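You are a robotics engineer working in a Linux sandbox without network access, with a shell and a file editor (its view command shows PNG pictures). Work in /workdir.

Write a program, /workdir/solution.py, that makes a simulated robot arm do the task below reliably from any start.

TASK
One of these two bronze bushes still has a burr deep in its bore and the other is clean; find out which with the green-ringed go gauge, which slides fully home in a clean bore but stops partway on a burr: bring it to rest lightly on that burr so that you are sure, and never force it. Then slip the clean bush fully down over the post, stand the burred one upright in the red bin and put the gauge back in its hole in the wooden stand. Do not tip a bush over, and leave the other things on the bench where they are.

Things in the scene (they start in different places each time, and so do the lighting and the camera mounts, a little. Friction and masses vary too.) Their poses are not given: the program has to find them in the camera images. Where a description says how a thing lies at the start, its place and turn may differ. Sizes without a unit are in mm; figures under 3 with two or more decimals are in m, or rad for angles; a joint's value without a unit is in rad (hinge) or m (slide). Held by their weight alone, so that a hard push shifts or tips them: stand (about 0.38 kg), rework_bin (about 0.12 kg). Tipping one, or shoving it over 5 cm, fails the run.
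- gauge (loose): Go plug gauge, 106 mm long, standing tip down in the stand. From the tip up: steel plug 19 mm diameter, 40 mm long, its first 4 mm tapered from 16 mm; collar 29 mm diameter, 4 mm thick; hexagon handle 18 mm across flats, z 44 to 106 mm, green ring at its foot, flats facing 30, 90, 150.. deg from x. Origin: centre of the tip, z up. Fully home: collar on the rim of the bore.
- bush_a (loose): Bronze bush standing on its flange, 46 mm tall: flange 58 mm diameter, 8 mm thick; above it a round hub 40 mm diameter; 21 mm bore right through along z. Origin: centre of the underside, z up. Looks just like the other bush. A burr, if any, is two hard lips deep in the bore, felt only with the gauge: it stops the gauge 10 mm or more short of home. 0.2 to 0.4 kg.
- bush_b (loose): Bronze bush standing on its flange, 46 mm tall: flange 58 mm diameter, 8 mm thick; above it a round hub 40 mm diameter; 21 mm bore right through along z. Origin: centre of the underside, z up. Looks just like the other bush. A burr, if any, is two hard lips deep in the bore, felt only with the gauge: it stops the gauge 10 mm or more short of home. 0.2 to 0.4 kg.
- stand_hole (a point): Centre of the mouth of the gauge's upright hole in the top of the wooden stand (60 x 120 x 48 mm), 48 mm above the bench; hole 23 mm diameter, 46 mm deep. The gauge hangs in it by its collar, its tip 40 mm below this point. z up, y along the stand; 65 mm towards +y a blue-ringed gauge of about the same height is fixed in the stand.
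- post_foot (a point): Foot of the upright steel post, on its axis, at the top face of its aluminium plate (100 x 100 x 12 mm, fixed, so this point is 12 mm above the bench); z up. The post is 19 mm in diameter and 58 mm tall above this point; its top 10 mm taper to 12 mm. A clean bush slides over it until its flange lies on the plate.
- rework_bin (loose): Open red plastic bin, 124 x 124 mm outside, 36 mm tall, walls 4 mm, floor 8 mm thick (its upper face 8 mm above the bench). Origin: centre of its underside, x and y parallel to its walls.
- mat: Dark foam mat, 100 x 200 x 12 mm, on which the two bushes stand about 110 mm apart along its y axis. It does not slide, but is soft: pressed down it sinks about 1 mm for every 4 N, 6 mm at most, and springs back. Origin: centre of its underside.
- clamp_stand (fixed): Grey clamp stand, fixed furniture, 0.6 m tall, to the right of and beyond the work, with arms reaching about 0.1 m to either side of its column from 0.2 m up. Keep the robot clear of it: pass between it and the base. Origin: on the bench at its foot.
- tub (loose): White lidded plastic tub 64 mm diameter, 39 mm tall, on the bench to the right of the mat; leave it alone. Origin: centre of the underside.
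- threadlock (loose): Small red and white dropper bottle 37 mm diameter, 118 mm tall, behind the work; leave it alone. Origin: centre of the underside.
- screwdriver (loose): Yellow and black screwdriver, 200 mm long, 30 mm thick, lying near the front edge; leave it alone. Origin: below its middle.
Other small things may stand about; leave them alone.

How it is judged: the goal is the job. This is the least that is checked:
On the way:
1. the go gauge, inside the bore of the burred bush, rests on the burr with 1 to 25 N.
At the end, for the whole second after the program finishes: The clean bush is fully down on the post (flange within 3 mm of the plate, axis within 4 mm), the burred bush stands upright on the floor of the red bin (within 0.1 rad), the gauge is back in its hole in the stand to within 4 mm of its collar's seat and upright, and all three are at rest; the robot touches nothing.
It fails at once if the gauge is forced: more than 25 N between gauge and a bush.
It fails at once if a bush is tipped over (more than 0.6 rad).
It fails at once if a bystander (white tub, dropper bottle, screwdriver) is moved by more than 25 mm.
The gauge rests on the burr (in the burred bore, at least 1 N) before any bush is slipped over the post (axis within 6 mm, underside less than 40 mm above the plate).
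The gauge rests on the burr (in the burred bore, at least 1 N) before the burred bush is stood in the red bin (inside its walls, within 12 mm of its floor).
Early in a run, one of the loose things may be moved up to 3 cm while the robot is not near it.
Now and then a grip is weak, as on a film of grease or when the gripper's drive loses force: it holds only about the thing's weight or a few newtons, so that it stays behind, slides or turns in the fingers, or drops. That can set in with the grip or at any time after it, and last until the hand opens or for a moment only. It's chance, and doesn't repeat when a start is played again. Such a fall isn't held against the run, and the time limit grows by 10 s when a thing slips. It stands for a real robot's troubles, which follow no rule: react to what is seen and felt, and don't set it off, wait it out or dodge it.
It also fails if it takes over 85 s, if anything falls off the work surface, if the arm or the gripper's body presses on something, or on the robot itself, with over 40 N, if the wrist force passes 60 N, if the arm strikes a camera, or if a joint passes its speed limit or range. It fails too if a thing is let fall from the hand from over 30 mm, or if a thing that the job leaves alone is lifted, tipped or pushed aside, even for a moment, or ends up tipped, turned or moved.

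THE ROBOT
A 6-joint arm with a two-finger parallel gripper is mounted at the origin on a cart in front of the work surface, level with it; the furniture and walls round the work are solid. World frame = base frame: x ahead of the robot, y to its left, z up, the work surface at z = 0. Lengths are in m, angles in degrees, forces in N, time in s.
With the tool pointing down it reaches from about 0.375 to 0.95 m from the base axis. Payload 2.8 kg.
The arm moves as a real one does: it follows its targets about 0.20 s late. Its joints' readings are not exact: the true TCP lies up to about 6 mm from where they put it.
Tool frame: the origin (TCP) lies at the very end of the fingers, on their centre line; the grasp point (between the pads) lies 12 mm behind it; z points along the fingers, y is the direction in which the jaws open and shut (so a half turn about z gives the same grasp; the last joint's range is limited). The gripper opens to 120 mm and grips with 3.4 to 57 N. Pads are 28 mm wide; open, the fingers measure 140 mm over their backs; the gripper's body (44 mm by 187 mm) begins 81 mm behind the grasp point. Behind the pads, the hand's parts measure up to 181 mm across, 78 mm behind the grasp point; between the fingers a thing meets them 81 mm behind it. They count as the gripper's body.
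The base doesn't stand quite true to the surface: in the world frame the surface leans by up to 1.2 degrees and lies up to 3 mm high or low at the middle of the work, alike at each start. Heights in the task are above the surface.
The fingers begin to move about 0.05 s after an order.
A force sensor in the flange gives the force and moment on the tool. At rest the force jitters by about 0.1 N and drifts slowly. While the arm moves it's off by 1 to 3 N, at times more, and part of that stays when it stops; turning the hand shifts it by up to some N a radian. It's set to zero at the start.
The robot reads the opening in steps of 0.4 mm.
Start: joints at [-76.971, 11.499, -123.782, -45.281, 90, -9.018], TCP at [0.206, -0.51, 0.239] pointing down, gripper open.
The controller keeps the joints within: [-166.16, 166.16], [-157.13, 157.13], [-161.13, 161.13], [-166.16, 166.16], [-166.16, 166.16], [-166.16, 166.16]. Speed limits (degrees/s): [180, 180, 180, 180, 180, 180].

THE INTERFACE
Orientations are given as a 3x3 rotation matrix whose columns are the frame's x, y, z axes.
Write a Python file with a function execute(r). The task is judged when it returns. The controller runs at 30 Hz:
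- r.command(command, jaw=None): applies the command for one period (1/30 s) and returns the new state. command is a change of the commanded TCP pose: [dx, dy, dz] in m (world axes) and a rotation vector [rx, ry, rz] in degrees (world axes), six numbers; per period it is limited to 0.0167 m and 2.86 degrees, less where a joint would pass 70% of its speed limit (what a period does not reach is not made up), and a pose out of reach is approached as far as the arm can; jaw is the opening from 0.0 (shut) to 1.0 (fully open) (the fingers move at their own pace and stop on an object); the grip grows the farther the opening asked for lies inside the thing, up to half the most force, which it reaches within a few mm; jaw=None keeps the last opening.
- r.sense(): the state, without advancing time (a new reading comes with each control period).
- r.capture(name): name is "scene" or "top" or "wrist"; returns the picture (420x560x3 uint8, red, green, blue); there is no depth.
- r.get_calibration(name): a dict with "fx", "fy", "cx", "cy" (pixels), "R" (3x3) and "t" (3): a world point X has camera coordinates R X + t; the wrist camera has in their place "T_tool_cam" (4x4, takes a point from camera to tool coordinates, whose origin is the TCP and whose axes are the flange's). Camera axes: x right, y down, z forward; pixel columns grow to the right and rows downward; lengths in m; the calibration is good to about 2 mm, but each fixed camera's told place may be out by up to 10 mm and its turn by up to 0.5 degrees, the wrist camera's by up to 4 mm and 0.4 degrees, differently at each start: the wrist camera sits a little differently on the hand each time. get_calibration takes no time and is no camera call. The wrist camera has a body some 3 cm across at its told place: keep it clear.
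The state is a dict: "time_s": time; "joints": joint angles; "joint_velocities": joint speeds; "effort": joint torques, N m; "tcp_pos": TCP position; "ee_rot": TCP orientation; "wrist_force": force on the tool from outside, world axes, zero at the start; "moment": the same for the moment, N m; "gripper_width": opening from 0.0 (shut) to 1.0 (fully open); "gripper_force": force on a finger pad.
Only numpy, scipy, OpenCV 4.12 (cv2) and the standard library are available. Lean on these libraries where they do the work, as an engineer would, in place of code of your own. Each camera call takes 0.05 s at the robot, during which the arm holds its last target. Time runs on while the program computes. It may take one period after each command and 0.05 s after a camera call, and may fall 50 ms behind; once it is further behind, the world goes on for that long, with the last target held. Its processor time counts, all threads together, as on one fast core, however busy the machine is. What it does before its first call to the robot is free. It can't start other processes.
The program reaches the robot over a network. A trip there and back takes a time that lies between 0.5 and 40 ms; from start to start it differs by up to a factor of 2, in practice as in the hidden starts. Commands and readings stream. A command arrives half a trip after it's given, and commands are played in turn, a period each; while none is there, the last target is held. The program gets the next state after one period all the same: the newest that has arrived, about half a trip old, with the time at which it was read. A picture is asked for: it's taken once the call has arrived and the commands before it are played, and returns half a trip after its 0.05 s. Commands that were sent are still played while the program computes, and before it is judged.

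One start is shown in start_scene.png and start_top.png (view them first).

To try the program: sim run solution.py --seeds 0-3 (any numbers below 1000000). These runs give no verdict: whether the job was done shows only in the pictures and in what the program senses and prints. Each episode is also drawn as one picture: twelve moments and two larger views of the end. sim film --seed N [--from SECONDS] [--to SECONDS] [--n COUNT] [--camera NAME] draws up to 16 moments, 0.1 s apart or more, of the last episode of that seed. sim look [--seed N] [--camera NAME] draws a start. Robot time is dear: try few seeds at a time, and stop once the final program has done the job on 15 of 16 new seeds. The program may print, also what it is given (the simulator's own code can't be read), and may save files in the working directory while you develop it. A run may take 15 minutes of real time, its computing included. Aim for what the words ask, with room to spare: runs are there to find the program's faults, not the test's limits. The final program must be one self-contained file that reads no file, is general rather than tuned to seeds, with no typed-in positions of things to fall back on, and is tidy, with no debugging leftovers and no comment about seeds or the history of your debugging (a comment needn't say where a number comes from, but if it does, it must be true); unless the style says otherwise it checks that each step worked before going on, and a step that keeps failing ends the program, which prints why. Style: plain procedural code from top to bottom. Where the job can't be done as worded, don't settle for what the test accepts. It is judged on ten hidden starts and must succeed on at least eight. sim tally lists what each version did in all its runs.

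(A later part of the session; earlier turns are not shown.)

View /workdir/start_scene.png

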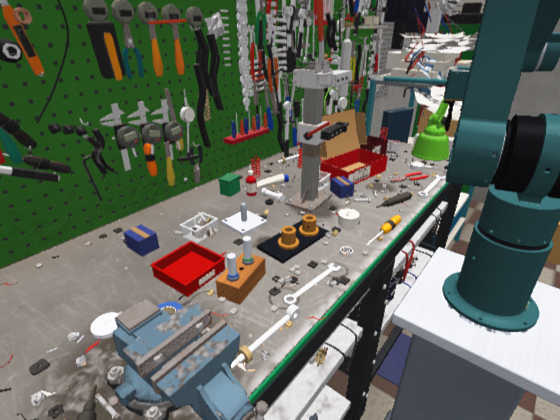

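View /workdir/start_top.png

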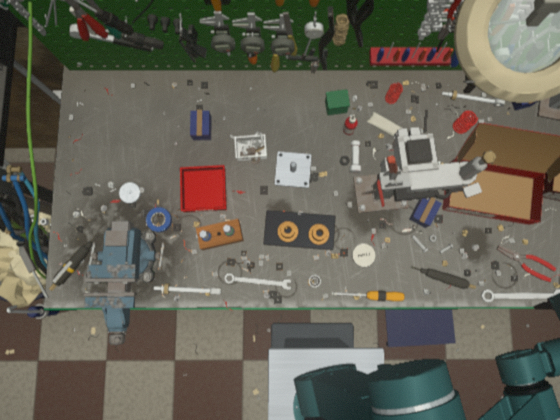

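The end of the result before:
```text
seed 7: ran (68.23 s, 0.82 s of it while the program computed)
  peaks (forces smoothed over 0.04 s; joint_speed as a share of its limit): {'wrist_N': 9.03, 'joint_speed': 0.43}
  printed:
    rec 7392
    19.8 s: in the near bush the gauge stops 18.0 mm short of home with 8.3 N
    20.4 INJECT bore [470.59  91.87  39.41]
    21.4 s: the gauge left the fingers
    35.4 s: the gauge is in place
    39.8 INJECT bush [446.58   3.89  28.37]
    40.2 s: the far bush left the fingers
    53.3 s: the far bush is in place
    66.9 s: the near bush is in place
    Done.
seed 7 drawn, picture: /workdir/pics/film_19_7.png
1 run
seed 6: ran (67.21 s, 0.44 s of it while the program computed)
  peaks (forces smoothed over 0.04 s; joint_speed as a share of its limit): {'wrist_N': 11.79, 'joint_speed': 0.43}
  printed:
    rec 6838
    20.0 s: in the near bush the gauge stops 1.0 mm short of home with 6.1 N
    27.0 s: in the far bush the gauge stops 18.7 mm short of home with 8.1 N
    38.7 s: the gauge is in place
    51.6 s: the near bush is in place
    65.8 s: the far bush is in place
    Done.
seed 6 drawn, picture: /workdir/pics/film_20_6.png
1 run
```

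```bash
cd /workdir; cat -n solution.py | sed -n '1,130p'
```

```bash
cd /workdir; cat -n solution.py | sed -n '130,480p'
```

```bash
cd /workdir; cat -n solution.py | sed -n '480,900p'
```

```text
     1	"""Find the burred bush with the go gauge, then put the gauge and both bushes away.
     2	
     3	Poses are 4x4 matrices in the bench frame (z = 0 on the work surface), which is
     4	measured at the start together with the wrist camera's mount.  Lengths are in m.
     5	"""
     6	from types import SimpleNamespace
     7	
     8	import cv2
     9	import numpy as np
    10	from scipy.interpolate import CubicSpline
    11	from scipy.optimize import least_squares
    12	
    13	cv2.setNumThreads(1)
    14	inv, norm = np.linalg.inv, np.linalg.norm
    15	
    16	MM = 0.001
    17	PERIOD = 1 / 30
    18	TRIES = 4
    19	FULL_OPENING = 120 * MM
    20	PAD_CENTRE = 12 * MM                           # behind the fingertips
    21	LEAN_PIVOT = 12 * MM                           # height about which the gauge leans in a bore
    22	
    23	BUSH_HEIGHT, MAT_HEIGHT, BIN_FLOOR, BIN_HEIGHT = 46 * MM, 12 * MM, 8 * MM, 36 * MM
    24	PLATE_HEIGHT, POST_LENGTH, STAND_HEIGHT = 12 * MM, 58 * MM, 48 * MM
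    25	PLUG_LENGTH, GAUGE_LENGTH, BLUE_GAUGE_OFFSET = 40 * MM, 106 * MM, 65 * MM
    26	
    27	WORK_CENTRE, WORK_REACH = (0.58, 0.17), 0.30   # window searched in the top picture
    28	PASSAGE_RADIUS = 0.385                         # keeps the hand inside the clamp stand
    29	HAND_YAW = np.radians(115)                     # turns the hand's flat back to the clamp stand
    30	RUN_IN = 6 * MM                                # sideways part of the slanted approach to a mouth
    31	HOVER = 25 * MM                                # a carried thing waits this far above a mouth
    32	TOUCH_FORCE, BUMP_FORCE = 3.0, 15.0            # N: ends an insertion; ends a free move
    33	FIRM_GRIP = 25.0                               # N on a pad; a sound grip gives 28
    34	REST_FORCE = 2.0                               # N that show a thing to be resting
    35	MAT_GIVE = 0.25 * MM                           # per N
    36	SLIP = 2.5 * MM                                # a shift in the fingers that counts as a slip
    37	
    38	arm = SimpleNamespace()
    39	things = {}                                    # name -> last known pose
    40	
    41	
    42	class Failed(Exception):
    43	    """A step keeps failing, so the program ends."""
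    44	
    45	
    46	class Setback(Exception):
    47	    """A step did not work and may be tried again."""
    48	
    49	
    50	# ---------------------------------------------------------------- geometry
    51	
    52	def pose_of(position=(0, 0, 0), turn=(0, 0, 0)):
    53	    pose = np.eye(4)
    54	    pose[:3, :3] = cv2.Rodrigues(np.array(turn, float))[0]
    55	    pose[:3, 3] = position
    56	    return pose
    57	
    58	
    59	def turn_of(pose):
    60	    return cv2.Rodrigues(np.ascontiguousarray(pose[:3, :3]))[0].ravel()
    61	
    62	
    63	def upright(xy, z, yaw=0.0):
    64	    return pose_of((xy[0], xy[1], z), (0, 0, yaw))
    65	
    66	
    67	def up(height):
    68	    return pose_of((0, 0, height))
    69	
    70	
    71	def yaw_of(pose):
    72	    return np.arctan2(pose[1, 0], pose[0, 0])
    73	
    74	
    75	def lean_of(pose):
    76	    return np.arccos(min(1.0, pose[2, 2]))
    77	
    78	
    79	def apart(a, b):
    80	    return norm(a[:2, 3] - b[:2, 3])
    81	
    82	
    83	def moved(pose, points):
    84	    return points @ pose[:3, :3].T + pose[:3, 3]
    85	
    86	
    87	DOWN = pose_of(turn=(np.pi, 0, 0))             # the tool pointing down
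    88	
    89	
    90	# ---------------------------------------------------------------- models (drawn in mm)
    91	
    92	def circle(radius, z, count=32):
    93	    angle = np.arange(count) * 2 * np.pi / count
    94	    return np.c_[radius * np.cos(angle), radius * np.sin(angle), np.full(count, z)] * MM
    95	
    96	
    97	def box(half_x, half_y, z):
    98	    return np.array([(half_x, half_y, z), (-half_x, half_y, z),
    99	                     (-half_x, -half_y, z), (half_x, -half_y, z)]) * MM
   100	
   101	
   102	def rim(corners, channel, per_side=1, facing=-2.0):
   103	    """Edge samples (x, y, z, tangent, channel, facing) of an outline that is brighter on its left.
   104	
   105	    facing: a sample counts as hidden by the thing itself unless the cosine between its
   106	    outward direction and the camera's bearing is above this.
   107	    """
   108	    sides = np.roll(corners, -1, 0) - corners
   109	    shares = np.linspace(0.15, 0.85, per_side) if per_side > 1 else [0.5]
   110	    points = np.vstack([corners + share * sides for share in shares])
   111	    tangents = np.tile(sides / norm(sides, axis=1)[:, None], (len(shares), 1))
   112	    return np.c_[points, tangents, np.tile([channel, facing], (len(points), 1))]
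   113	
   114	
   115	ORANGE, WHITE, RED, GREEN = range(4)
   116	HEXAGON = circle(10.15, 105.5, 6)              # the handle's top face as it shows in pictures
   117	
   118	# layers: (outline, value per channel), painted in turn into a template for the rough search
   119	# edges:  samples for the fine fit;  enough: the share of them that must agree
   120	# period: the turn after which the thing looks the same
   121	# grip:   where the fingertips go, the width they meet and the opening to approach with
   122	BUSH = SimpleNamespace(
   123	    channels=[ORANGE], margin=7 * MM, period=0, enough=0.4,
   124	    layers=[(circle(29, 8), 190), *[(circle(20, z), 100) for z in range(8, 46, 6)],
   125	            (circle(20, 46), 190), (circle(10.5, 46), 80)],
   126	    edges=np.vstack([rim(circle(10.5, 46, 40)[::-1], ORANGE), rim(circle(20, 46, 56), ORANGE),
   127	                     rim(circle(29, 8, 56), ORANGE, facing=-0.3), rim(circle(29, 0, 56), ORANGE, facing=0.3)]),
   128	    solids=[np.vstack([circle(30, 0), circle(30, 8)]), np.vstack([circle(21, 8), circle(21, 46)])],
   129	    grip_z=20 * MM, grip_width=40 * MM, opening=58 * MM, radius=29 * MM, height=BUSH_HEIGHT,
   130	    hand_lean=np.radians(8))                   # holds the forearm away from the clamp stand
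```

```text
   130	    hand_lean=np.radians(8))                   # holds the forearm away from the clamp stand
   131	GAUGE = SimpleNamespace(
   132	    channels=[WHITE, GREEN], margin=2 * MM, period=np.pi / 3, enough=0.62,
   133	    layers=[(circle(14.5, 44), (20, 0)), (circle(11.5, 51), (0, 150)),
   134	            *[(circle(9.3, z), (20, 0)) for z in range(51, 106, 4)], (HEXAGON, (130, 0))],
   135	    edges=np.vstack([rim(HEXAGON, WHITE, 6), rim(circle(11, 51, 64), GREEN, facing=0.1)]),
   136	    solids=[np.vstack([circle(10.5, 0), circle(10.5, 106)]), np.vstack([circle(15.5, 40), circle(15.5, 44)])],
   137	    grip_z=68 * MM, grip_width=18 * MM, opening=38 * MM, radius=15 * MM, height=GAUGE_LENGTH,
   138	    hand_lean=0.0)
   139	PLATE = SimpleNamespace(
   140	    channels=[WHITE], margin=12 * MM, period=np.pi / 2, enough=0.6,
   141	    layers=[(box(50, 50, 12), 100), *[(circle(9.5, z), 0) for z in range(12, 66, 6)]],
   142	    edges=rim(box(49.7, 49.7, 12), WHITE, 16))  # the lit face shows a little under size
   143	STAND = SimpleNamespace(
   144	    channels=[ORANGE], margin=12 * MM, period=np.pi, enough=0.6,
   145	    layers=[*[(box(30, 60, z), 80) for z in range(0, 48, 8)], (box(30, 60, 48), 160)],
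   146	    edges=rim(box(30, 60, 48), ORANGE, 16))
   147	BIN = SimpleNamespace(
   148	    channels=[RED], margin=12 * MM, period=np.pi / 2, enough=0.6,
   149	    layers=[(box(62, 62, 36), 150)],
   150	    edges=rim(box(63.6, 63.6, 36), RED, 16))    # its lip stands proud of the walls
   151	MODELS = {"near bush": BUSH, "far bush": BUSH, "gauge": GAUGE, "plate": PLATE, "stand": STAND, "bin": BIN}
   152	BUSHES = ("near bush", "far bush")
   153	
   154	
   155	# ---------------------------------------------------------------- vision
   156	
   157	def make_view(picture, calibration, camera):
   158	    """A picture split into the models' colour channels; camera is its pose on the bench."""
   159	    red, green, blue = cv2.split(picture.astype(np.float32))
   160	    channels = [np.minimum(red + green - 2 * blue, 4 * (green - blue)).clip(0),
   161	                np.minimum(np.minimum(red, green), blue),
   162	                (red - np.maximum(green, blue) - 2 * (green - blue).clip(0)).clip(0),
   163	                (2 * green - red - blue).clip(0) * (green > red)]
   164	    return SimpleNamespace(channels=channels, camera=camera, hidden=np.zeros(red.shape, np.uint8),
   165	                           focal=np.array([calibration["fx"], calibration["fy"]]),
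   166	                           centre=np.array([calibration["cx"], calibration["cy"]]))
   167	
   168	
   169	def project(view, pose, points):
   170	    local = moved(inv(view.camera) @ pose, points)
   171	    return local[:, :2] / local[:, 2:] * view.focal + view.centre
   172	
   173	
   174	def point_at(view, pixel, z):
   175	    ray = view.camera[:3, :3] @ np.r_[(pixel - view.centre) / view.focal, 1]
   176	    return view.camera[:3, 3] + ray * (z - view.camera[2, 3]) / ray[2]
   177	
   178	
   179	def hide(view, pose, solids):
   180	    for solid in solids:
   181	        cv2.fillConvexPoly(view.hidden, cv2.convexHull(project(view, pose, solid).round().astype(np.int32)), 1)
   182	
   183	
   184	def search(view, model, near, reach, yaws, count):
   185	    """Template matching: the likeliest upright poses within reach of `near`, best first."""
   186	    top = model.layers[-1][0][0, 2]
   187	    image = cv2.merge([view.channels[channel] for channel in model.channels])
   188	    image[view.hidden > 0] = np.mean(image, (0, 1))
   189	    anchor = project(view, near, np.array([(0, 0, top)]))[0]
   190	    scale = view.focal[0] / (inv(view.camera) @ near @ up(top))[2, 3]
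   191	    span = int(reach * scale)
   192	    if scale < 0 or not (0 <= anchor[0] < image.shape[1] and 0 <= anchor[1] < image.shape[0]):
   193	        return []
   194	    scores = []
   195	    for yaw in yaws:
   196	        pose = upright(near[:2, 3], near[2, 3], yaw)
   197	        outlines = [project(view, pose, outline) for outline, _ in model.layers]
   198	        low = np.vstack(outlines).min(0) - model.margin * scale
   199	        size = np.ceil(np.vstack(outlines).max(0) + model.margin * scale - low).astype(int)
   200	        template = np.zeros((size[1], size[0], len(model.channels)), np.uint8)
   201	        for outline, (_, value) in zip(outlines, model.layers):
   202	            cv2.fillPoly(template, [((outline - low) * 16).round().astype(np.int32)], value, cv2.LINE_AA, 4)
   203	        window = cv2.warpAffine(image, np.c_[np.eye(2), span - low], tuple(size + 2 * span),
   204	                                borderMode=cv2.BORDER_REPLICATE)
   205	        template = template.astype(np.float32)
   206	        contrast = cv2.matchTemplate(window, template, cv2.TM_CCOEFF).clip(0) / template.var() / template.size
   207	        scores.append(cv2.matchTemplate(window, template, cv2.TM_CCOEFF_NORMED) * np.minimum(1, 2 * contrast))
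   208	    best, best_yaw = np.max(scores, 0), np.argmax(scores, 0)
   209	    found = []
   210	    for _ in range(count):
   211	        _, score, _, (column, row) = cv2.minMaxLoc(best)
   212	        if score < 0.25:
   213	            break
   214	        place = point_at(view, anchor + (column - span, row - span), near[2, 3] + top)
   215	        found.append(upright(place, near[2, 3], yaws[best_yaw[row, column]]))
   216	        cv2.circle(best, (column, row), int(20 * MM * scale), 0, -1)
   217	    return found
   218	
   219	
   220	def match_edges(view, model, pose, reach):
   221	    """Look `reach` pixels either side of each visible edge sample for the strongest step."""
   222	    edges = model.edges
   223	    pixels = project(view, pose, edges[:, :3])
   224	    along = project(view, pose, edges[:, :3] + 0.1 * MM * edges[:, 3:6]) - pixels
   225	    along /= norm(along, axis=1)[:, None]
   226	    outward = np.c_[-along[:, 1], along[:, 0]]
   227	    offsets = np.arange(-reach - 1, reach + 1.1, 0.5)
   228	    grid = (pixels[:, None, None] + offsets[:, None, None] * outward[:, None, None]
   229	            + np.array([-1, 0, 1])[:, None] * along[:, None, None]).astype(np.float32)
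   230	    profile = np.zeros((len(edges), len(offsets)))
   231	    for channel in np.unique(edges[:, 6]).astype(int):
   232	        rows = edges[:, 6] == channel
   233	        samples = cv2.remap(view.channels[channel], grid[rows].reshape(rows.sum(), -1, 2), None, cv2.INTER_LINEAR)
   234	        profile[rows] = samples.reshape(rows.sum(), -1, 3).mean(2)
   235	    drop = profile[:, :-4] - profile[:, 4:]
   236	    peak = drop.argmax(1)
   237	    inner = peak.clip(1, drop.shape[1] - 2)
   238	    before, at, after = (drop[np.arange(len(edges)), inner + k] for k in (-1, 0, 1))
   239	    offset = offsets[inner + 2] + 0.25 * (before - after) / np.minimum(before - 2 * at + after, -1e-6)
   240	    visible = cv2.remap(view.hidden, pixels[None].astype(np.float32), None, cv2.INTER_NEAREST, borderValue=1)[0] == 0
   241	    bearing = (inv(pose) @ view.camera)[:2, 3]
   242	    visible &= (edges[:, 4] * bearing[0] - edges[:, 3] * bearing[1]) / norm(bearing) > edges[:, 7]
   243	    good = visible & (peak == inner) & (at > 14)
   244	    return SimpleNamespace(points=edges[good, :3], outward=outward[good], visible=visible.sum(),
   245	                           swell=np.where(edges[good, 6] == WHITE, 0.22, 0.1),
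   246	                           pixels=(pixels + outward * offset[:, None])[good])
   247	
   248	
   249	def edge_errors(view, pose, matches):
   250	    return ((project(view, pose, matches.points) - matches.pixels) * matches.outward).sum(1)
   251	
   252	
   253	def robust_loss(priors):
   254	    """Cauchy loss for the edge errors and plain squares for the `priors` entries after them."""
   255	    def loss(z):
   256	        rho = np.array([np.log1p(z), 1 / (1 + z), np.zeros_like(z)])
   257	        rho[0, -priors:], rho[1, -priors:] = z[-priors:], 1
   258	        return rho
   259	    return loss
   260	
   261	
   262	def fit(view, model, guess, spread, pivot=0.0):
   263	    """Fit the model's edges; returns the pose and the share of visible edges that agree with it.
   264	
   265	    spread: how far the pose may be from the guess (x, y, z and three turns, in the thing's
   266	    own axes about the point at height `pivot`); zero holds a coordinate fixed.
   267	    """
   268	    spread = np.array(spread, float)
   269	    free = np.flatnonzero(spread)
   270	
   271	    def pose_for(x):
   272	        change = np.zeros(6)
   273	        change[free] = x[:-1] * spread[free]
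   274	        return guess @ up(pivot) @ pose_of(change[:3], change[3:]) @ up(-pivot)
   275	
   276	    def errors(x):                             # x[-1]: how much blur and glare swell bright areas
   277	        return np.r_[edge_errors(view, pose_for(x), matches) + matches.swell * x[-1], 0.5 * x]
   278	
   279	    x = np.zeros(len(free) + 1)
   280	    for reach in (6, 3, 2):
   281	        matches = match_edges(view, model, pose_for(x), reach)
   282	        if len(matches.points) < 12:
   283	            return guess, 0.0
   284	        x = least_squares(errors, x, loss=robust_loss(len(x)), f_scale=0.17 * reach, ftol=2e-3, max_nfev=10).x
   285	    agreeing = (np.abs(errors(x)[:-len(x)]) < 0.6).sum()
   286	    return pose_for(x), agreeing / max(matches.visible, len(model.edges) / 3)
   287	
   288	
   289	def fit_best(view, model, guesses, spread, pivot):
   290	    """Fit from the most promising of many guesses; returns the best pose and its share."""
   291	    guesses = sorted(guesses, key=lambda guess: -len(match_edges(view, model, guess, 3).points))
   292	    return max((fit(view, model, guess, spread, pivot) for guess in guesses[:6]),
   293	               key=lambda result: result[1], default=(None, 0.0))
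   294	
   295	
   296	def fit_standing(view, name, reach, height_spread):
   297	    model, near = MODELS[name], things[name]
   298	    spread = [5 * MM, 5 * MM, 0 if name in ("gauge", "stand") and arm.calibrated else height_spread,
   299	              0, 0, 0.2 if model.period else 0]
   300	    pose, share = fit(view, model, upright(near[:2, 3], near[2, 3], yaw_of(near)), spread)
   301	    if share > model.enough + 0.15:
   302	        return pose, share
   303	    turns = [0] if model is BUSH else [-20, 0, 20] if model is GAUGE else [-16, -8, 0, 8, 16]
   304	    twins = [things[other] for other in BUSHES if model is BUSH and other != name]
   305	    guesses = [guess for guess in search(view, model, near, reach, yaw_of(near) + np.radians(turns), 2)
   306	               if all(apart(guess, twin) > 35 * MM for twin in twins)]
   307	    return fit_best(view, model, guesses, spread, 0.0)
   308	
   309	
   310	def fit_gauge_in_bore(view, bush):
   311	    """The gauge left standing in a bush; on a burr it leans."""
   312	    locate(view, bush)
   313	    leans, pivot = np.radians(range(-9, 10, 3)), LEAN_PIVOT
   314	    guesses = [things[bush] @ pose_of((0, 0, z * MM + pivot), (x, y, 0)) @ up(-pivot)
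   315	               for z in (6, 15, 24, 33) for x in leans for y in leans]
   316	    spread = [1 * MM, 1 * MM, 4 * MM, 0.05, 0.05, 0.5]
   317	    pose, _ = fit_best(view, GAUGE, guesses, spread, pivot)
   318	    return fit_best(view, GAUGE, [pose @ upright((0, 0), 0, yaw) for yaw in np.radians([-20, 0, 20])], spread, pivot)
   319	
   320	
   321	def locate(view, name, reach=45 * MM, height_spread=1.0 * MM):
   322	    """Find a thing near where it was last seen and note its pose; None if it is not there."""
   323	    hosts = [bush for bush in BUSHES if name == "gauge" and apart(things[bush], things[name]) < 30 * MM]
   324	    pose, share = fit_gauge_in_bore(view, hosts[0]) if hosts else fit_standing(view, name, reach, height_spread)
   325	    if share < MODELS[name].enough:
   326	        return None
   327	    things[name] = pose
   328	    return pose
   329	
   330	
   331	def locate_roughly():
   332	    """First places of everything, from the top camera."""
   333	    calibration = arm.robot.get_calibration("top")
   334	    to_camera = np.eye(4)
   335	    to_camera[:3, :3], to_camera[:3, 3] = calibration["R"], calibration["t"]
   336	    view = make_view(arm.robot.capture("top"), calibration, inv(to_camera))
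   337	    for name in ("plate", "stand", "bin"):
   338	        yaws = np.arange(0, MODELS[name].period, np.pi / 16)
   339	        found = search(view, MODELS[name], upright(WORK_CENTRE, 0), WORK_REACH, yaws, 1)
   340	        if not found:
   341	            raise Failed(f"the {name} is not in the top picture")
   342	        things[name] = found[0]
   343	    found = search(view, BUSH, upright(WORK_CENTRE, MAT_HEIGHT), WORK_REACH, [0.0], 4)
   344	    found = [pose for pose in found if apart(pose, things["stand"]) > 70 * MM][:2]
   345	    if len(found) < 2:
   346	        raise Failed("the two bushes are not in the top picture")
   347	    things.update(zip(BUSHES, sorted(found, key=lambda pose: apart(pose, things["stand"]))))
   348	
   349	
   350	def calibrate(views):
   351	    """Fit the wrist camera's mount and the bench plane to views taken at different turns of the hand."""
   352	    sightings, anchors = [], []
   353	    for view in views:
   354	        for name in (*BUSHES, "plate", "stand", "bin"):
   355	            before = things[name]
   356	            pose = locate(view, name, 55 * MM, 8 * MM)
   357	            if pose is None:
   358	                continue
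   359	            known = [i for i, (other, _) in enumerate(anchors) if other == name and apart(pose, before) < 14 * MM]
   360	            if not known:
   361	                anchors.append((name, upright(pose[:2, 3], MAT_HEIGHT * (name in BUSHES), yaw_of(pose))))
   362	            sightings.append((view, known[-1] if known else len(anchors) - 1, match_edges(view, MODELS[name], pose, 2)))
   363	    if len(sightings) < len(anchors) + 2:
   364	        return False
   365	    middle = upright(np.mean([pose[:2, 3] for _, pose in anchors], 0), 0)
   366	    spread = np.r_[[2.5 * MM] * 2, 1 * MM, [0.004] * 3, 6 * MM, 0.02, 0.02, 0.1,
   367	                   np.tile([20 * MM, 20 * MM, 0.5 * MM, 0.1], len(anchors))]
   368	
   369	    def unpack(x):
   370	        x = x * spread
   371	        bench = middle @ pose_of((0, 0, x[6]), (x[7], x[8], 0)) @ inv(middle)
   372	        poses = [pose @ pose_of(d[:3], (0, 0, d[3] * (name not in BUSHES)))
   373	                 for (name, pose), d in zip(anchors, x[10:].reshape(-1, 4))]
   374	        return pose_of(x[:3], x[3:6]), bench, poses, x[9]
   375	
   376	    def errors(x):
   377	        shift, bench, poses, swell = unpack(x)
   378	        for view in views:
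   379	            view.camera = view.tool @ arm.mount @ shift
   380	        return np.concatenate([edge_errors(view, bench @ poses[i], matches) + swell
   381	                               for view, i, matches in sightings] + [x])
   382	
   383	    x = np.zeros(len(spread))
   384	    for scale in (2.0, 0.4):
   385	        x = least_squares(errors, x, loss=robust_loss(len(x)), f_scale=scale, ftol=2e-3, max_nfev=8).x
   386	    if np.median(np.abs(errors(x))) > 0.5:
   387	        return False
   388	    shift, bench, poses, _ = unpack(x)
   389	    arm.mount, arm.bench, arm.target = arm.mount @ shift, arm.bench @ bench, inv(bench) @ arm.target
   390	    things.update((name, pose) for (name, _), pose in zip(anchors, poses))
   391	    things["stand"][2, 3], arm.calibrated = 0.0, True
   392	    for view in views:
   393	        view.camera = inv(bench) @ view.tool @ arm.mount
   394	    return True
   395	
   396	
   397	# ---------------------------------------------------------------- motion
   398	
   399	def reading():
   400	    pose = np.eye(4)
   401	    pose[:3, :3], pose[:3, 3] = arm.state["ee_rot"], arm.state["tcp_pos"]
   402	    return pose
   403	
   404	
   405	def tool():
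   406	    return inv(arm.bench) @ reading()
   407	
   408	
   409	def opening():
   410	    return arm.state["gripper_width"] * FULL_OPENING
   411	
   412	
   413	def force(periods):
   414	    return np.mean(arm.forces[-periods:], 0)
   415	
   416	
   417	def step(target=None):
   418	    """One control period towards the target pose; notices when the carried thing is lost."""
   419	    if target is not None:
   420	        arm.target = target
   421	    wanted = arm.bench @ arm.target
   422	    change = np.r_[wanted[:3, 3] - arm.sent[:3, 3], np.degrees(turn_of(wanted @ inv(arm.sent)))]
   423	    arm.state = arm.robot.command(change, arm.jaw / FULL_OPENING)
   424	    arm.sent = wanted
   425	    arm.forces.append(arm.state["wrist_force"])
   426	    arm.targets.append(arm.target)
   427	    if arm.held and opening() < MODELS[arm.held].grip_width - 6 * MM:
   428	        name, arm.held = arm.held, None
   429	        arm.lost[name] = tool() @ arm.grip
   430	        raise Setback(f"the {name} left the fingers")
   431	
   432	
   433	def wait(seconds):
   434	    for _ in range(round(seconds / PERIOD)):
   435	        step()
   436	
   437	
   438	def settle():
   439	    """Wait until the arm stands still."""
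   440	    wait(0.2)
   441	    for _ in range(45):
   442	        before = reading()
   443	        step()
   444	        if norm((reading() - before)[:3, 3]) < 0.2 * MM and norm(turn_of(reading() @ inv(before))) < 0.001:
   445	            break
   446	
   447	
   448	def halt():
   449	    """Take back the part of the move that the arm has not made yet."""
   450	    step(up(tool()[2, 3] - arm.target[2, 3]) @ arm.target)
   451	
   452	
   453	def move(goal, speed=0.35):
   454	    """Straight move with a smooth start and stop."""
   455	    start, calm = arm.target, force(5)
   456	    way, turn = goal[:3, 3] - start[:3, 3], turn_of(goal @ inv(start))
   457	    seconds = max(1.5 * norm(way) / speed, np.sqrt(6 * norm(way) / 1.5), 1.5 * norm(turn) / np.radians(80))
   458	    for u in np.linspace(0, 1, int(seconds / PERIOD) + 2)[1:]:
   459	        share = u * u * (3 - 2 * u)
   460	        step(pose_of(start[:3, 3] + share * way, share * turn) @ pose_of(-start[:3, 3]) @ start)
   461	        if norm(force(2) - calm) > BUMP_FORCE:
   462	            step(arm.targets[-8])
   463	            raise Setback("the hand bumped into something")
   464	
   465	
   466	def slide(goal, speed, calm=None, stop_force=np.inf):
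   467	    """Steady move to the goal's position; True if an upward force over `calm` ended it early."""
   468	    while True:
   469	        way = goal[:3, 3] - arm.target[:3, 3]
   470	        if norm(way) < 1e-6:
   471	            return False
   472	        step(pose_of(way * min(1.0, speed * PERIOD / norm(way))) @ arm.target)
   473	        if calm is not None and (force(2) - calm)[2] > stop_force:
   474	            halt()
   475	            return True
   476	
   477	
   478	def catch_up(tolerance=0.8 * MM):
   479	    """Wait until the working end is over its target: a joint that has reversed sticks for a while."""
   480	    end = arm.grip[:, 3] if arm.held else np.array([0, 0, 0, 1.0])
```

```text
   480	    end = arm.grip[:, 3] if arm.held else np.array([0, 0, 0, 1.0])
   481	    wait(0.3)
   482	    for _ in range(36):
   483	        error = (arm.target - tool()) @ end
   484	        if norm(error[:2]) < tolerance and abs(error[2]) < 1 * MM:
   485	            break
   486	        step()
   487	
   488	
   489	def swing_in(goal):
   490	    """From the start pose to the work, through the gap between the clamp stand and the base."""
   491	    start = arm.target
   492	    passage = [(PASSAGE_RADIUS * np.cos(bearing), PASSAGE_RADIUS * np.sin(bearing), start[2, 3])
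   493	               for bearing in np.radians([-36, -17, 2])]
   494	    points = np.array([start[:3, 3], *passage, goal[:3, 3]])
   495	    lengths = np.r_[0, np.cumsum(norm(np.diff(points, axis=0), axis=1))]
   496	    path = CubicSpline(lengths / lengths[-1], points, bc_type="natural")
   497	    turn = turn_of(goal @ inv(start))
   498	    for u in np.linspace(0, 1, int(1.5 * lengths[-1] / 0.45 / PERIOD))[1:]:
   499	        share = u * u * (3 - 2 * u)
   500	        step(pose_of(path(share), share * turn) @ pose_of(-start[:3, 3]) @ start)
   501	    wait(1.3)
   502	    arm.sent, arm.target = reading(), tool()
   503	
   504	
   505	def obstacles():
   506	    """What stands on the bench, as upright cylinders (centre, radius, top)."""
   507	    found = [(things["plate"], 10 * MM, PLATE_HEIGHT + POST_LENGTH), (things["bin"], 88 * MM, BIN_HEIGHT)]
   508	    found += [(things["stand"] @ pose_of((0, y * MM, 0)), 36 * MM, STAND_HEIGHT) for y in (-40, 0, 40)]
   509	    blue = things["stand"] @ arm.hole @ pose_of((0, BLUE_GAUGE_OFFSET, 0))
   510	    found.append((blue, GAUGE.radius, blue[2, 3] + GAUGE_LENGTH))
   511	    found += [(things[name], MODELS[name].radius, things[name][2, 3] + MODELS[name].height)
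   512	              for name in (*BUSHES, "gauge") if name != arm.held]
   513	    return [(pose[:2, 3], radius, top) for pose, radius, top in found]
   514	
   515	
   516	def distance_to_line(point, a, b):
   517	    share = np.clip((point - a) @ (b - a) / max((b - a) @ (b - a), 1e-9), 0, 1)
   518	    return norm(a + share * (b - a) - point)
   519	
   520	
   521	def travel(goal):
   522	    """Go to a tool pose, high enough for the hand and its load to clear what is on the way."""
   523	    hang = goal[2, 3] - (goal @ arm.grip)[2, 3] if arm.held else 0.0
   524	    reach = 32 * MM if arm.held == "gauge" else 50 * MM
   525	    tops = [top for centre, radius, top in obstacles()
   526	            if distance_to_line(centre, arm.target[:2, 3], goal[:2, 3]) < radius + reach]
   527	    safe = max(tops, default=MAT_HEIGHT) + hang + 18 * MM
   528	    if arm.target[2, 3] < safe - 1 * MM:
   529	        move(up(safe - arm.target[2, 3]) @ arm.target, 0.15)
   530	        check_grip()
   531	    move(up(max(0.0, safe - goal[2, 3])) @ goal)
   532	    if arm.held and goal[2, 3] < safe:
   533	        settle()
   534	        move(goal, 0.15)
   535	
   536	
   537	def free_yaw(xy, tip_z, width, yaws):
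   538	    """The first of these turns of the hand that leaves its fingers and its body room at this place."""
   539	    def room(yaw):
   540	        across = np.array([-np.sin(yaw), np.cos(yaw)])
   541	        gaps = [8 * MM]
   542	        for centre, radius, top in obstacles():
   543	            if norm(centre - xy) > radius and top > tip_z - 4 * MM:
   544	                half, thickness = (75 * MM, 28 * MM) if top > tip_z + 75 * MM else (width / 2, 16 * MM)
   545	                gaps.append(distance_to_line(centre, xy - half * across, xy + half * across) - radius - thickness)
   546	        return min(gaps)
   547	    return max(yaws, key=room)
   548	
   549	
   550	# ---------------------------------------------------------------- looking from the hand
   551	
   552	def snap():
   553	    """A wrist picture, with the tool pose at the moment it was taken."""
   554	    before = tool()
   555	    picture = arm.robot.capture("wrist")
   556	    step()
   557	    pose = before @ pose_of((inv(before) @ tool())[:3, 3] / 2, turn_of(inv(before) @ tool()) / 2)
   558	    view = make_view(picture, arm.lens, pose @ arm.mount)
   559	    view.tool = pose
   560	    return view
   561	
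   562	
   563	def see_in_hand(view, name, guess, spread, pivot, shifts):
   564	    """Pose of a thing between the fingers; it may have turned about `pivot` and slid by one of `shifts`."""
   565	    model = MODELS[name]
   566	    pose, share = fit(view, model, guess, spread, pivot)
   567	    if share < model.enough + 0.12:
   568	        guesses = [guess @ pose_of((0, 0, pivot + shift), (0, tilt, 0)) @ up(-pivot)
   569	                   for shift in shifts for tilt in np.radians(range(-24, 25, 3))]
   570	        wide = np.maximum(spread, [1.5 * MM, 0, 0, 0, 0.04, 0])
   571	        pose, share = max((pose, share), fit_best(view, model, guesses, wide, pivot), key=lambda result: result[1])
   572	    if share < model.enough:
   573	        raise Setback(f"the {name} does not show between the fingers")
   574	    return pose
   575	
   576	
   577	def check_grip(view=None):
   578	    """See how the carried thing lies in the fingers now."""
   579	    if not arm.held:
   580	        return
   581	    view = view or snap()
   582	    last = view.tool @ arm.grip
   583	    spread = [0.7 * MM, 0.5 * MM, 4 * MM, 0.005, 0.04, 0.03 if arm.held == "gauge" else 0]
   584	    pose = see_in_hand(view, arm.held, last, spread, MODELS[arm.held].grip_z + PAD_CENTRE, np.arange(-36, 33, 4) * MM)
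   585	    if apart(last, pose) > 0.7 * MM or difference(last, pose) > 2 * MM:
   586	        arm.grip = inv(view.tool) @ pose
   587	
   588	
   589	def difference(a, b):
   590	    """How far the ends of a thing's axis lie apart between two poses."""
   591	    ends = np.array([(0, 0, 0), (0, 0, 60 * MM)])
   592	    return norm(moved(a, ends) - moved(b, ends), axis=1).max()
   593	
   594	
   595	def grip_gave_way(grip_before):
   596	    return difference(arm.grip, grip_before) > SLIP or arm.state["gripper_force"] < FIRM_GRIP
   597	
   598	
   599	def look():
   600	    """Stand still and take a wrist picture, marking what the hand and its load hide."""
   601	    settle()
   602	    view = snap()
   603	    check_grip(view)
   604	    fingers = [np.vstack([box(12, 7, 1), box(18, 9, -95)]) + (0, side * (opening() / 2 + 5 * MM), 0)
   605	               for side in (-1, 1)]
   606	    hide(view, view.tool, [*fingers, np.vstack([box(22, 95, -92), box(22, 95, -125)])])
   607	    if arm.held:
   608	        hide(view, view.tool @ arm.grip, MODELS[arm.held].solids)
   609	    return view
   610	
   611	
   612	def inspect(name, viewpoint):
   613	    """Measure a thing from the viewpoint or, failing that, from higher up with the fingers swung aside."""
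   614	    travel(viewpoint)
   615	    if locate(look(), name) is None:
   616	        travel(up(40 * MM) @ viewpoint @ pose_of((0, 0, -0.2), (0, np.radians(-10), 0)) @ up(0.2))
   617	        if locate(look(), name, 80 * MM) is None:
   618	            raise Setback(f"the {name} is not where it was")
   619	    return things[name]
   620	
   621	
   622	def find_lost(name):
   623	    """Find a thing that left the fingers: where it last stood, or below where it was lost."""
   624	    model, last, lost = MODELS[name], things[name], arm.lost[name]
   625	    travel(hand_over(BUSH, upright(lost[:2, 3], 0), model.height + 75 * MM, HAND_YAW))
   626	    view = look()
   627	    if model is GAUGE:
   628	        places = [things["stand"] @ arm.hole, *[things[bush] for bush in BUSHES]]
   629	        places = [place for place in places if apart(place, lost) < 50 * MM]
   630	    else:
   631	        places = [last, upright(lost[:2, 3], MAT_HEIGHT / 2)]
   632	    for place in places:
   633	        things[name] = place
   634	        if locate(view, name, 100 * MM, 6 * MM) is not None:
   635	            del arm.lost[name]
   636	            return
   637	    things[name] = last
   638	    raise Setback(f"the {name} is not standing anywhere near")
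   639	
   640	
   641	# ---------------------------------------------------------------- handling
   642	
   643	def hand_over(model, pose, height, yaw):
   644	    """Tool pose with the fingertips on a thing's axis, `height` above its origin."""
   645	    grasp_point = pose @ upright((0, 0), height + PAD_CENTRE, yaw - yaw_of(pose))
   646	    return grasp_point @ DOWN @ pose_of(turn=(0, -model.hand_lean, 0)) @ up(PAD_CENTRE)
   647	
   648	
   649	def grip_yaw(model, pose, by_flats=False):
   650	    """Turn of the hand for a thing at this pose, square to a pair of its flats if asked."""
   651	    if by_flats:
   652	        yaws = [HAND_YAW - (HAND_YAW - yaw_of(pose) + np.pi / 12) % model.period + np.pi / 12]
   653	    else:
   654	        yaws = HAND_YAW + np.radians([0, -15, 15, -30, -45])
   655	    return free_yaw(pose[:2, 3], pose[2, 3] + model.grip_z, model.opening, yaws)
   656	
   657	
   658	def set_jaw(width):
   659	    arm.jaw = width
   660	    wait(0.15)
   661	    for _ in range(30):
   662	        before = opening()
   663	        step()
   664	        if abs(opening() - before) < 0.3 * MM:
   665	            break
   666	
   667	
   668	def close_on(name):
   669	    """Shut the fingers on a standing thing, measure how it lies in them and set it upright."""
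   670	    model = MODELS[name]
   671	    set_jaw(0.0)
   672	    if abs(opening() - model.grip_width) > 3.5 * MM:
   673	        raise Setback(f"the fingers did not close on the {name}")
   674	    view = snap()
   675	    guess = things[name] @ upright((0, 0), 0, yaw_of(view.tool) - yaw_of(things[name]))
   676	    spread = [1.5 * MM, 2 * MM, 0.7 * MM, 0.015, 0.015, 0.1 if model.period else 0]
   677	    pose = see_in_hand(view, name, guess, spread, LEAN_PIVOT, [0])
   678	    arm.held, arm.grip = name, inv(view.tool) @ pose
   679	    if lean_of(pose) > np.radians(2):
   680	        pivot = pose @ up(LEAN_PIVOT)
   681	        move(upright(pivot[:2, 3], pivot[2, 3] - LEAN_PIVOT + 1 * MM, yaw_of(pose)) @ inv(arm.grip), 0.03)
   682	        catch_up()
   683	
   684	
   685	def let_go(width):
   686	    name, arm.held = arm.held, None
   687	    things[name] = tool() @ arm.grip
   688	    set_jaw(width)
   689	    return name
   690	
   691	
   692	def regrip():
   693	    """Take a fresh hold of the carried thing while it stands on something."""
   694	    model = MODELS[arm.held]
   695	    print(f"{arm.state['time_s']:.1f} s: weak grip on the {arm.held}, gripping again")
   696	    name = let_go(model.grip_width + 4 * MM)
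   697	    move(hand_over(model, things[name], model.grip_z, yaw_of(arm.target)), 0.05)
   698	    catch_up()
   699	    close_on(name)
   700	
   701	
   702	def press(seat, calm):
   703	    """Lower the carried thing until it rests; returns its height above the seat and the force."""
   704	    grip_before = arm.grip
   705	    for _ in range(TRIES):
   706	        seated = up((seat @ inv(arm.grip) - arm.target)[2, 3]) @ arm.target
   707	        touched = (arm.target[2, 3] > seated[2, 3] + 4 * MM and slide(up(4 * MM) @ seated, 0.020, calm, TOUCH_FORCE)
   708	                   or slide(up(-6 * MM) @ seated, 0.012, calm, TOUCH_FORCE))
   709	        wait(0.45)
   710	        check_grip()
   711	        resting = (force(8) - calm)[2]
   712	        if resting > REST_FORCE or not touched or grip_gave_way(grip_before):
   713	            break
   714	    return (tool() @ arm.grip)[2, 3] - seat[2, 3], resting
   715	
   716	
   717	def pick(name):
   718	    """Grip a standing thing and prove the grip with a short lift."""
   719	    model = MODELS[name]
   720	    arm.jaw = model.opening
   721	    pose = things[name]
   722	    pose = inspect(name, hand_over(model, pose, model.height + 30 * MM, grip_yaw(model, pose, model is GAUGE)))
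   723	    goal = hand_over(model, pose, model.grip_z, grip_yaw(model, pose, model is GAUGE))
   724	    above = pose_of(pose[:3, 2] * (model.height - model.grip_z + 15 * MM)) @ goal
   725	    if apart(arm.target, above) > 4 * MM or norm(turn_of(goal @ inv(arm.target))) > 0.1:
   726	        travel(up(arm.target[2, 3] - above[2, 3]) @ above)
   727	    move(above, 0.15)
   728	    if slide(goal, 0.06, force(5), 2 * TOUCH_FORCE):
   729	        raise Setback(f"the fingers met something on the way down to the {name}")
   730	    catch_up()
   731	    close_on(name)
   732	    for _ in range(TRIES):
   733	        seat, grip_before = tool() @ arm.grip, arm.grip
   734	        if not grip_gave_way(grip_before):
   735	            slide(up(12 * MM) @ arm.target, 0.04)
   736	            wait(0.25)
   737	            check_grip()
   738	            if not grip_gave_way(grip_before):
   739	                return
   740	            press(seat, force(4))
   741	        regrip()
   742	    raise Setback(f"the {name} keeps slipping")
   743	
   744	
   745	def insert(site, offset, depth):
   746	    """Bring the carried thing over a seat on `site` and lower it `depth` from the mouth to the seat."""
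   747	    model = MODELS[arm.held]
   748	    yaw = grip_yaw(model, things[site] @ offset)
   749	    # The elbow goes on bending as the gauge descends and straightening as a bush does, so come
   750	    # in from the side that starts it that way: it then has no reason to stick at the mouth.
   751	    outward = things[site][:3, 3] * (1, 1, 0) / norm(things[site][:2, 3])
   752	    aside = pose_of(outward * (RUN_IN if model is GAUGE else -RUN_IN))
   753	
   754	    def seat():
   755	        place = things[site] @ offset
   756	        return upright(place[:2, 3], place[2, 3], yaw)
   757	
   758	    def over(height):
   759	        return seat() @ up(depth + height) @ inv(arm.grip)
   760	
   761	    for _ in range(TRIES):
   762	        inspect(site, aside @ over(HOVER))
   763	        if difference(arm.target, aside @ over(HOVER)) < (12 * MM if site == "bin" else 4 * MM):
   764	            break
   765	    move(pose_of(arm.target[:3, 3] - over(HOVER)[:3, 3]) @ over(HOVER))
   766	    if slide(over(5 * MM), 0.045, force(5), 2 * TOUCH_FORCE):
   767	        raise Setback(f"the {arm.held} met something above the {site}")
   768	    catch_up(0.45 * MM)
   769	    calm = force(8)
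   770	    grip_before = arm.grip
   771	    height, resting = press(seat(), calm)
   772	    hanging_low = arm.grip[2, 3] > model.grip_z + 12 * MM
   773	    if site in BUSHES and height < depth - 8 * MM and (grip_gave_way(grip_before) or hanging_low):
   774	        regrip()
   775	        height, resting = press(seat(), calm)
   776	    return height, resting
   777	
   778	
   779	def withdraw():
   780	    """Lift straight up until the hand, or the thing in it, is clear of what is under it."""
   781	    end = arm.target @ arm.grip if arm.held else arm.target
   782	    tops = [top for centre, radius, top in obstacles() if norm(centre - end[:2, 3]) < radius + 15 * MM]
   783	    rise = max(tops, default=0.0) - end[2, 3]
   784	    if rise > 0:
   785	        slide(up(rise) @ arm.target, 0.045 if arm.held else 0.09)
   786	    if rise > -HOVER + 2 * MM:
   787	        move(up(HOVER + min(rise, 0.0)) @ arm.target, 0.15)
   788	        check_grip()
   789	
   790	
   791	# ---------------------------------------------------------------- the job
   792	
   793	def survey():
   794	    """Find everything, and calibrate the wrist camera against the arm on the way to the gauge."""
   795	    locate_roughly()
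   796	    middle = np.mean([things[name][:2, 3] for name in (*BUSHES, "plate", "stand", "bin")], 0)
   797	    swing_in(upright(middle, 0.23, np.radians(-45)) @ DOWN)
   798	    for height in (0.18, 0.22):
   799	        views = [look()]
   800	        move(upright(middle, height, np.radians(45)) @ DOWN)
   801	        views.append(look())
   802	        move(upright(things["stand"][:2, 3], height, HAND_YAW) @ DOWN @ pose_of((-45 * MM, 0, 0)))
   803	        views.append(look())
   804	        if calibrate(views):
   805	            things["gauge"] = things["stand"] @ up(STAND_HEIGHT - PLUG_LENGTH)
   806	            if locate(views[-1], "stand") is not None and locate(views[-1], "gauge", 60 * MM) is not None:
   807	                break
   808	        move(upright(middle, 0.26, np.radians(-45)) @ DOWN)
   809	    else:
   810	        raise Failed("the wrist camera cannot make out the work")
   811	    if (inv(things["stand"]) @ things["gauge"])[1, 3] > 0:
   812	        things["stand"] = things["stand"] @ pose_of(turn=(0, 0, np.pi))
   813	    arm.hole = upright((inv(things["stand"]) @ things["gauge"])[:2, 3], STAND_HEIGHT - PLUG_LENGTH)
   814	
   815	
   816	def probe(name):
   817	    """Try the gauge in a bush: True if it rests on a burr, False if it goes home."""
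   818	    if not arm.held:
   819	        if "gauge" in arm.lost:
   820	            find_lost("gauge")
   821	        pick("gauge")
   822	    withdraw()
   823	    height, resting = insert(name, up(BUSH_HEIGHT - PLUG_LENGTH), PLUG_LENGTH)
   824	    short = height + resting * MAT_GIVE
   825	    print(f"{arm.state['time_s']:.1f} s: in the {name} the gauge stops {short / MM:.1f} mm short of home"
   826	          f" with {resting:.1f} N")
   827	    if resting < REST_FORCE or 5 * MM < short < 7 * MM or short > PLUG_LENGTH - 7 * MM:
   828	        raise Setback("the gauge came to rest neither on a burr nor at home")
   829	    wait(0.3 if short > 5 * MM else 0.0)
   830	    things["gauge"] = tool() @ arm.grip
   831	    return short > 5 * MM
   832	
   833	
   834	def put_away(name, site, offset, depth):
   835	    """Set a thing on its seat, let go, and see that it stands there."""
   836	    model = MODELS[name]
   837	
   838	    def in_place():
   839	        seat = things[site] @ offset
   840	        return (apart(things[name], seat) < (25 * MM if site == "bin" else 5 * MM)
   841	                and -7 * MM < things[name][2, 3] - seat[2, 3] < 4 * MM)
   842	
   843	    if not arm.held:
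   844	        if name in arm.lost:
   845	            find_lost(name)
   846	        if in_place():
   847	            return
   848	        pick(name)
   849	    withdraw()
   850	    height, _ = insert(site, offset, depth)
   851	    if height > (3 * MM if site == "plate" else 6 * MM):
   852	        raise Setback(f"the {name} stopped {height / MM:.0f} mm above its seat")
   853	    let_go(model.opening)
   854	    withdraw()
   855	    things[name] = upright(things[name][:2, 3], (things[site] @ offset)[2, 3], yaw_of(things[name]))
   856	    if locate(look(), name) is None:
   857	        arm.lost[name] = things[name]
   858	        raise Setback(f"the {name} does not show where it was put")
   859	    if not in_place():
   860	        raise Setback(f"the {name} is not on its seat")
   861	    print(f"{arm.state['time_s']:.1f} s: the {name} is in place")
   862	
   863	
   864	def keep_trying(action, *arguments):
   865	    """Run a step; after a setback get clear of the work and run it again."""
   866	    for attempt in range(TRIES):
   867	        try:
   868	            if attempt:
   869	                if not arm.held:
   870	                    set_jaw(max(arm.jaw, opening() + 10 * MM, GAUGE.opening))
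   871	                withdraw()
   872	            return action(*arguments)
   873	        except Setback as setback:
   874	            print(f"{arm.state['time_s']:.1f} s: {setback}")
   875	            reason = setback
   876	    raise Failed(f"{TRIES} tries came to nothing, the last because {reason}")
   877	
   878	
   879	def execute(r):
   880	    arm.robot, arm.state, arm.lens = r, r.sense(), r.get_calibration("wrist")
   881	    arm.mount, arm.bench = np.array(arm.lens["T_tool_cam"]), np.eye(4)
   882	    arm.sent = arm.target = reading()
   883	    arm.targets, arm.forces = [arm.target] * 10, [arm.state["wrist_force"]]
   884	    arm.jaw, arm.held, arm.lost, arm.calibrated = GAUGE.opening, None, {}, False
   885	    try:
   886	        survey()
   887	        for burred in BUSHES:
   888	            if keep_trying(probe, burred):
   889	                break
   890	        else:
   891	            raise Failed("the gauge went home in both bushes")
   892	        clean = BUSHES[1 - BUSHES.index(burred)]
   893	        keep_trying(put_away, "gauge", "stand", arm.hole, PLUG_LENGTH)
   894	        keep_trying(put_away, clean, "plate", up(PLATE_HEIGHT), POST_LENGTH)
   895	        keep_trying(put_away, burred, "bin", up(BIN_FLOOR), BIN_HEIGHT - BIN_FLOOR)
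   896	        print("Done.")
   897	    except (Failed, Setback) as reason:
   898	        print(f"Stopped: {reason}")
```

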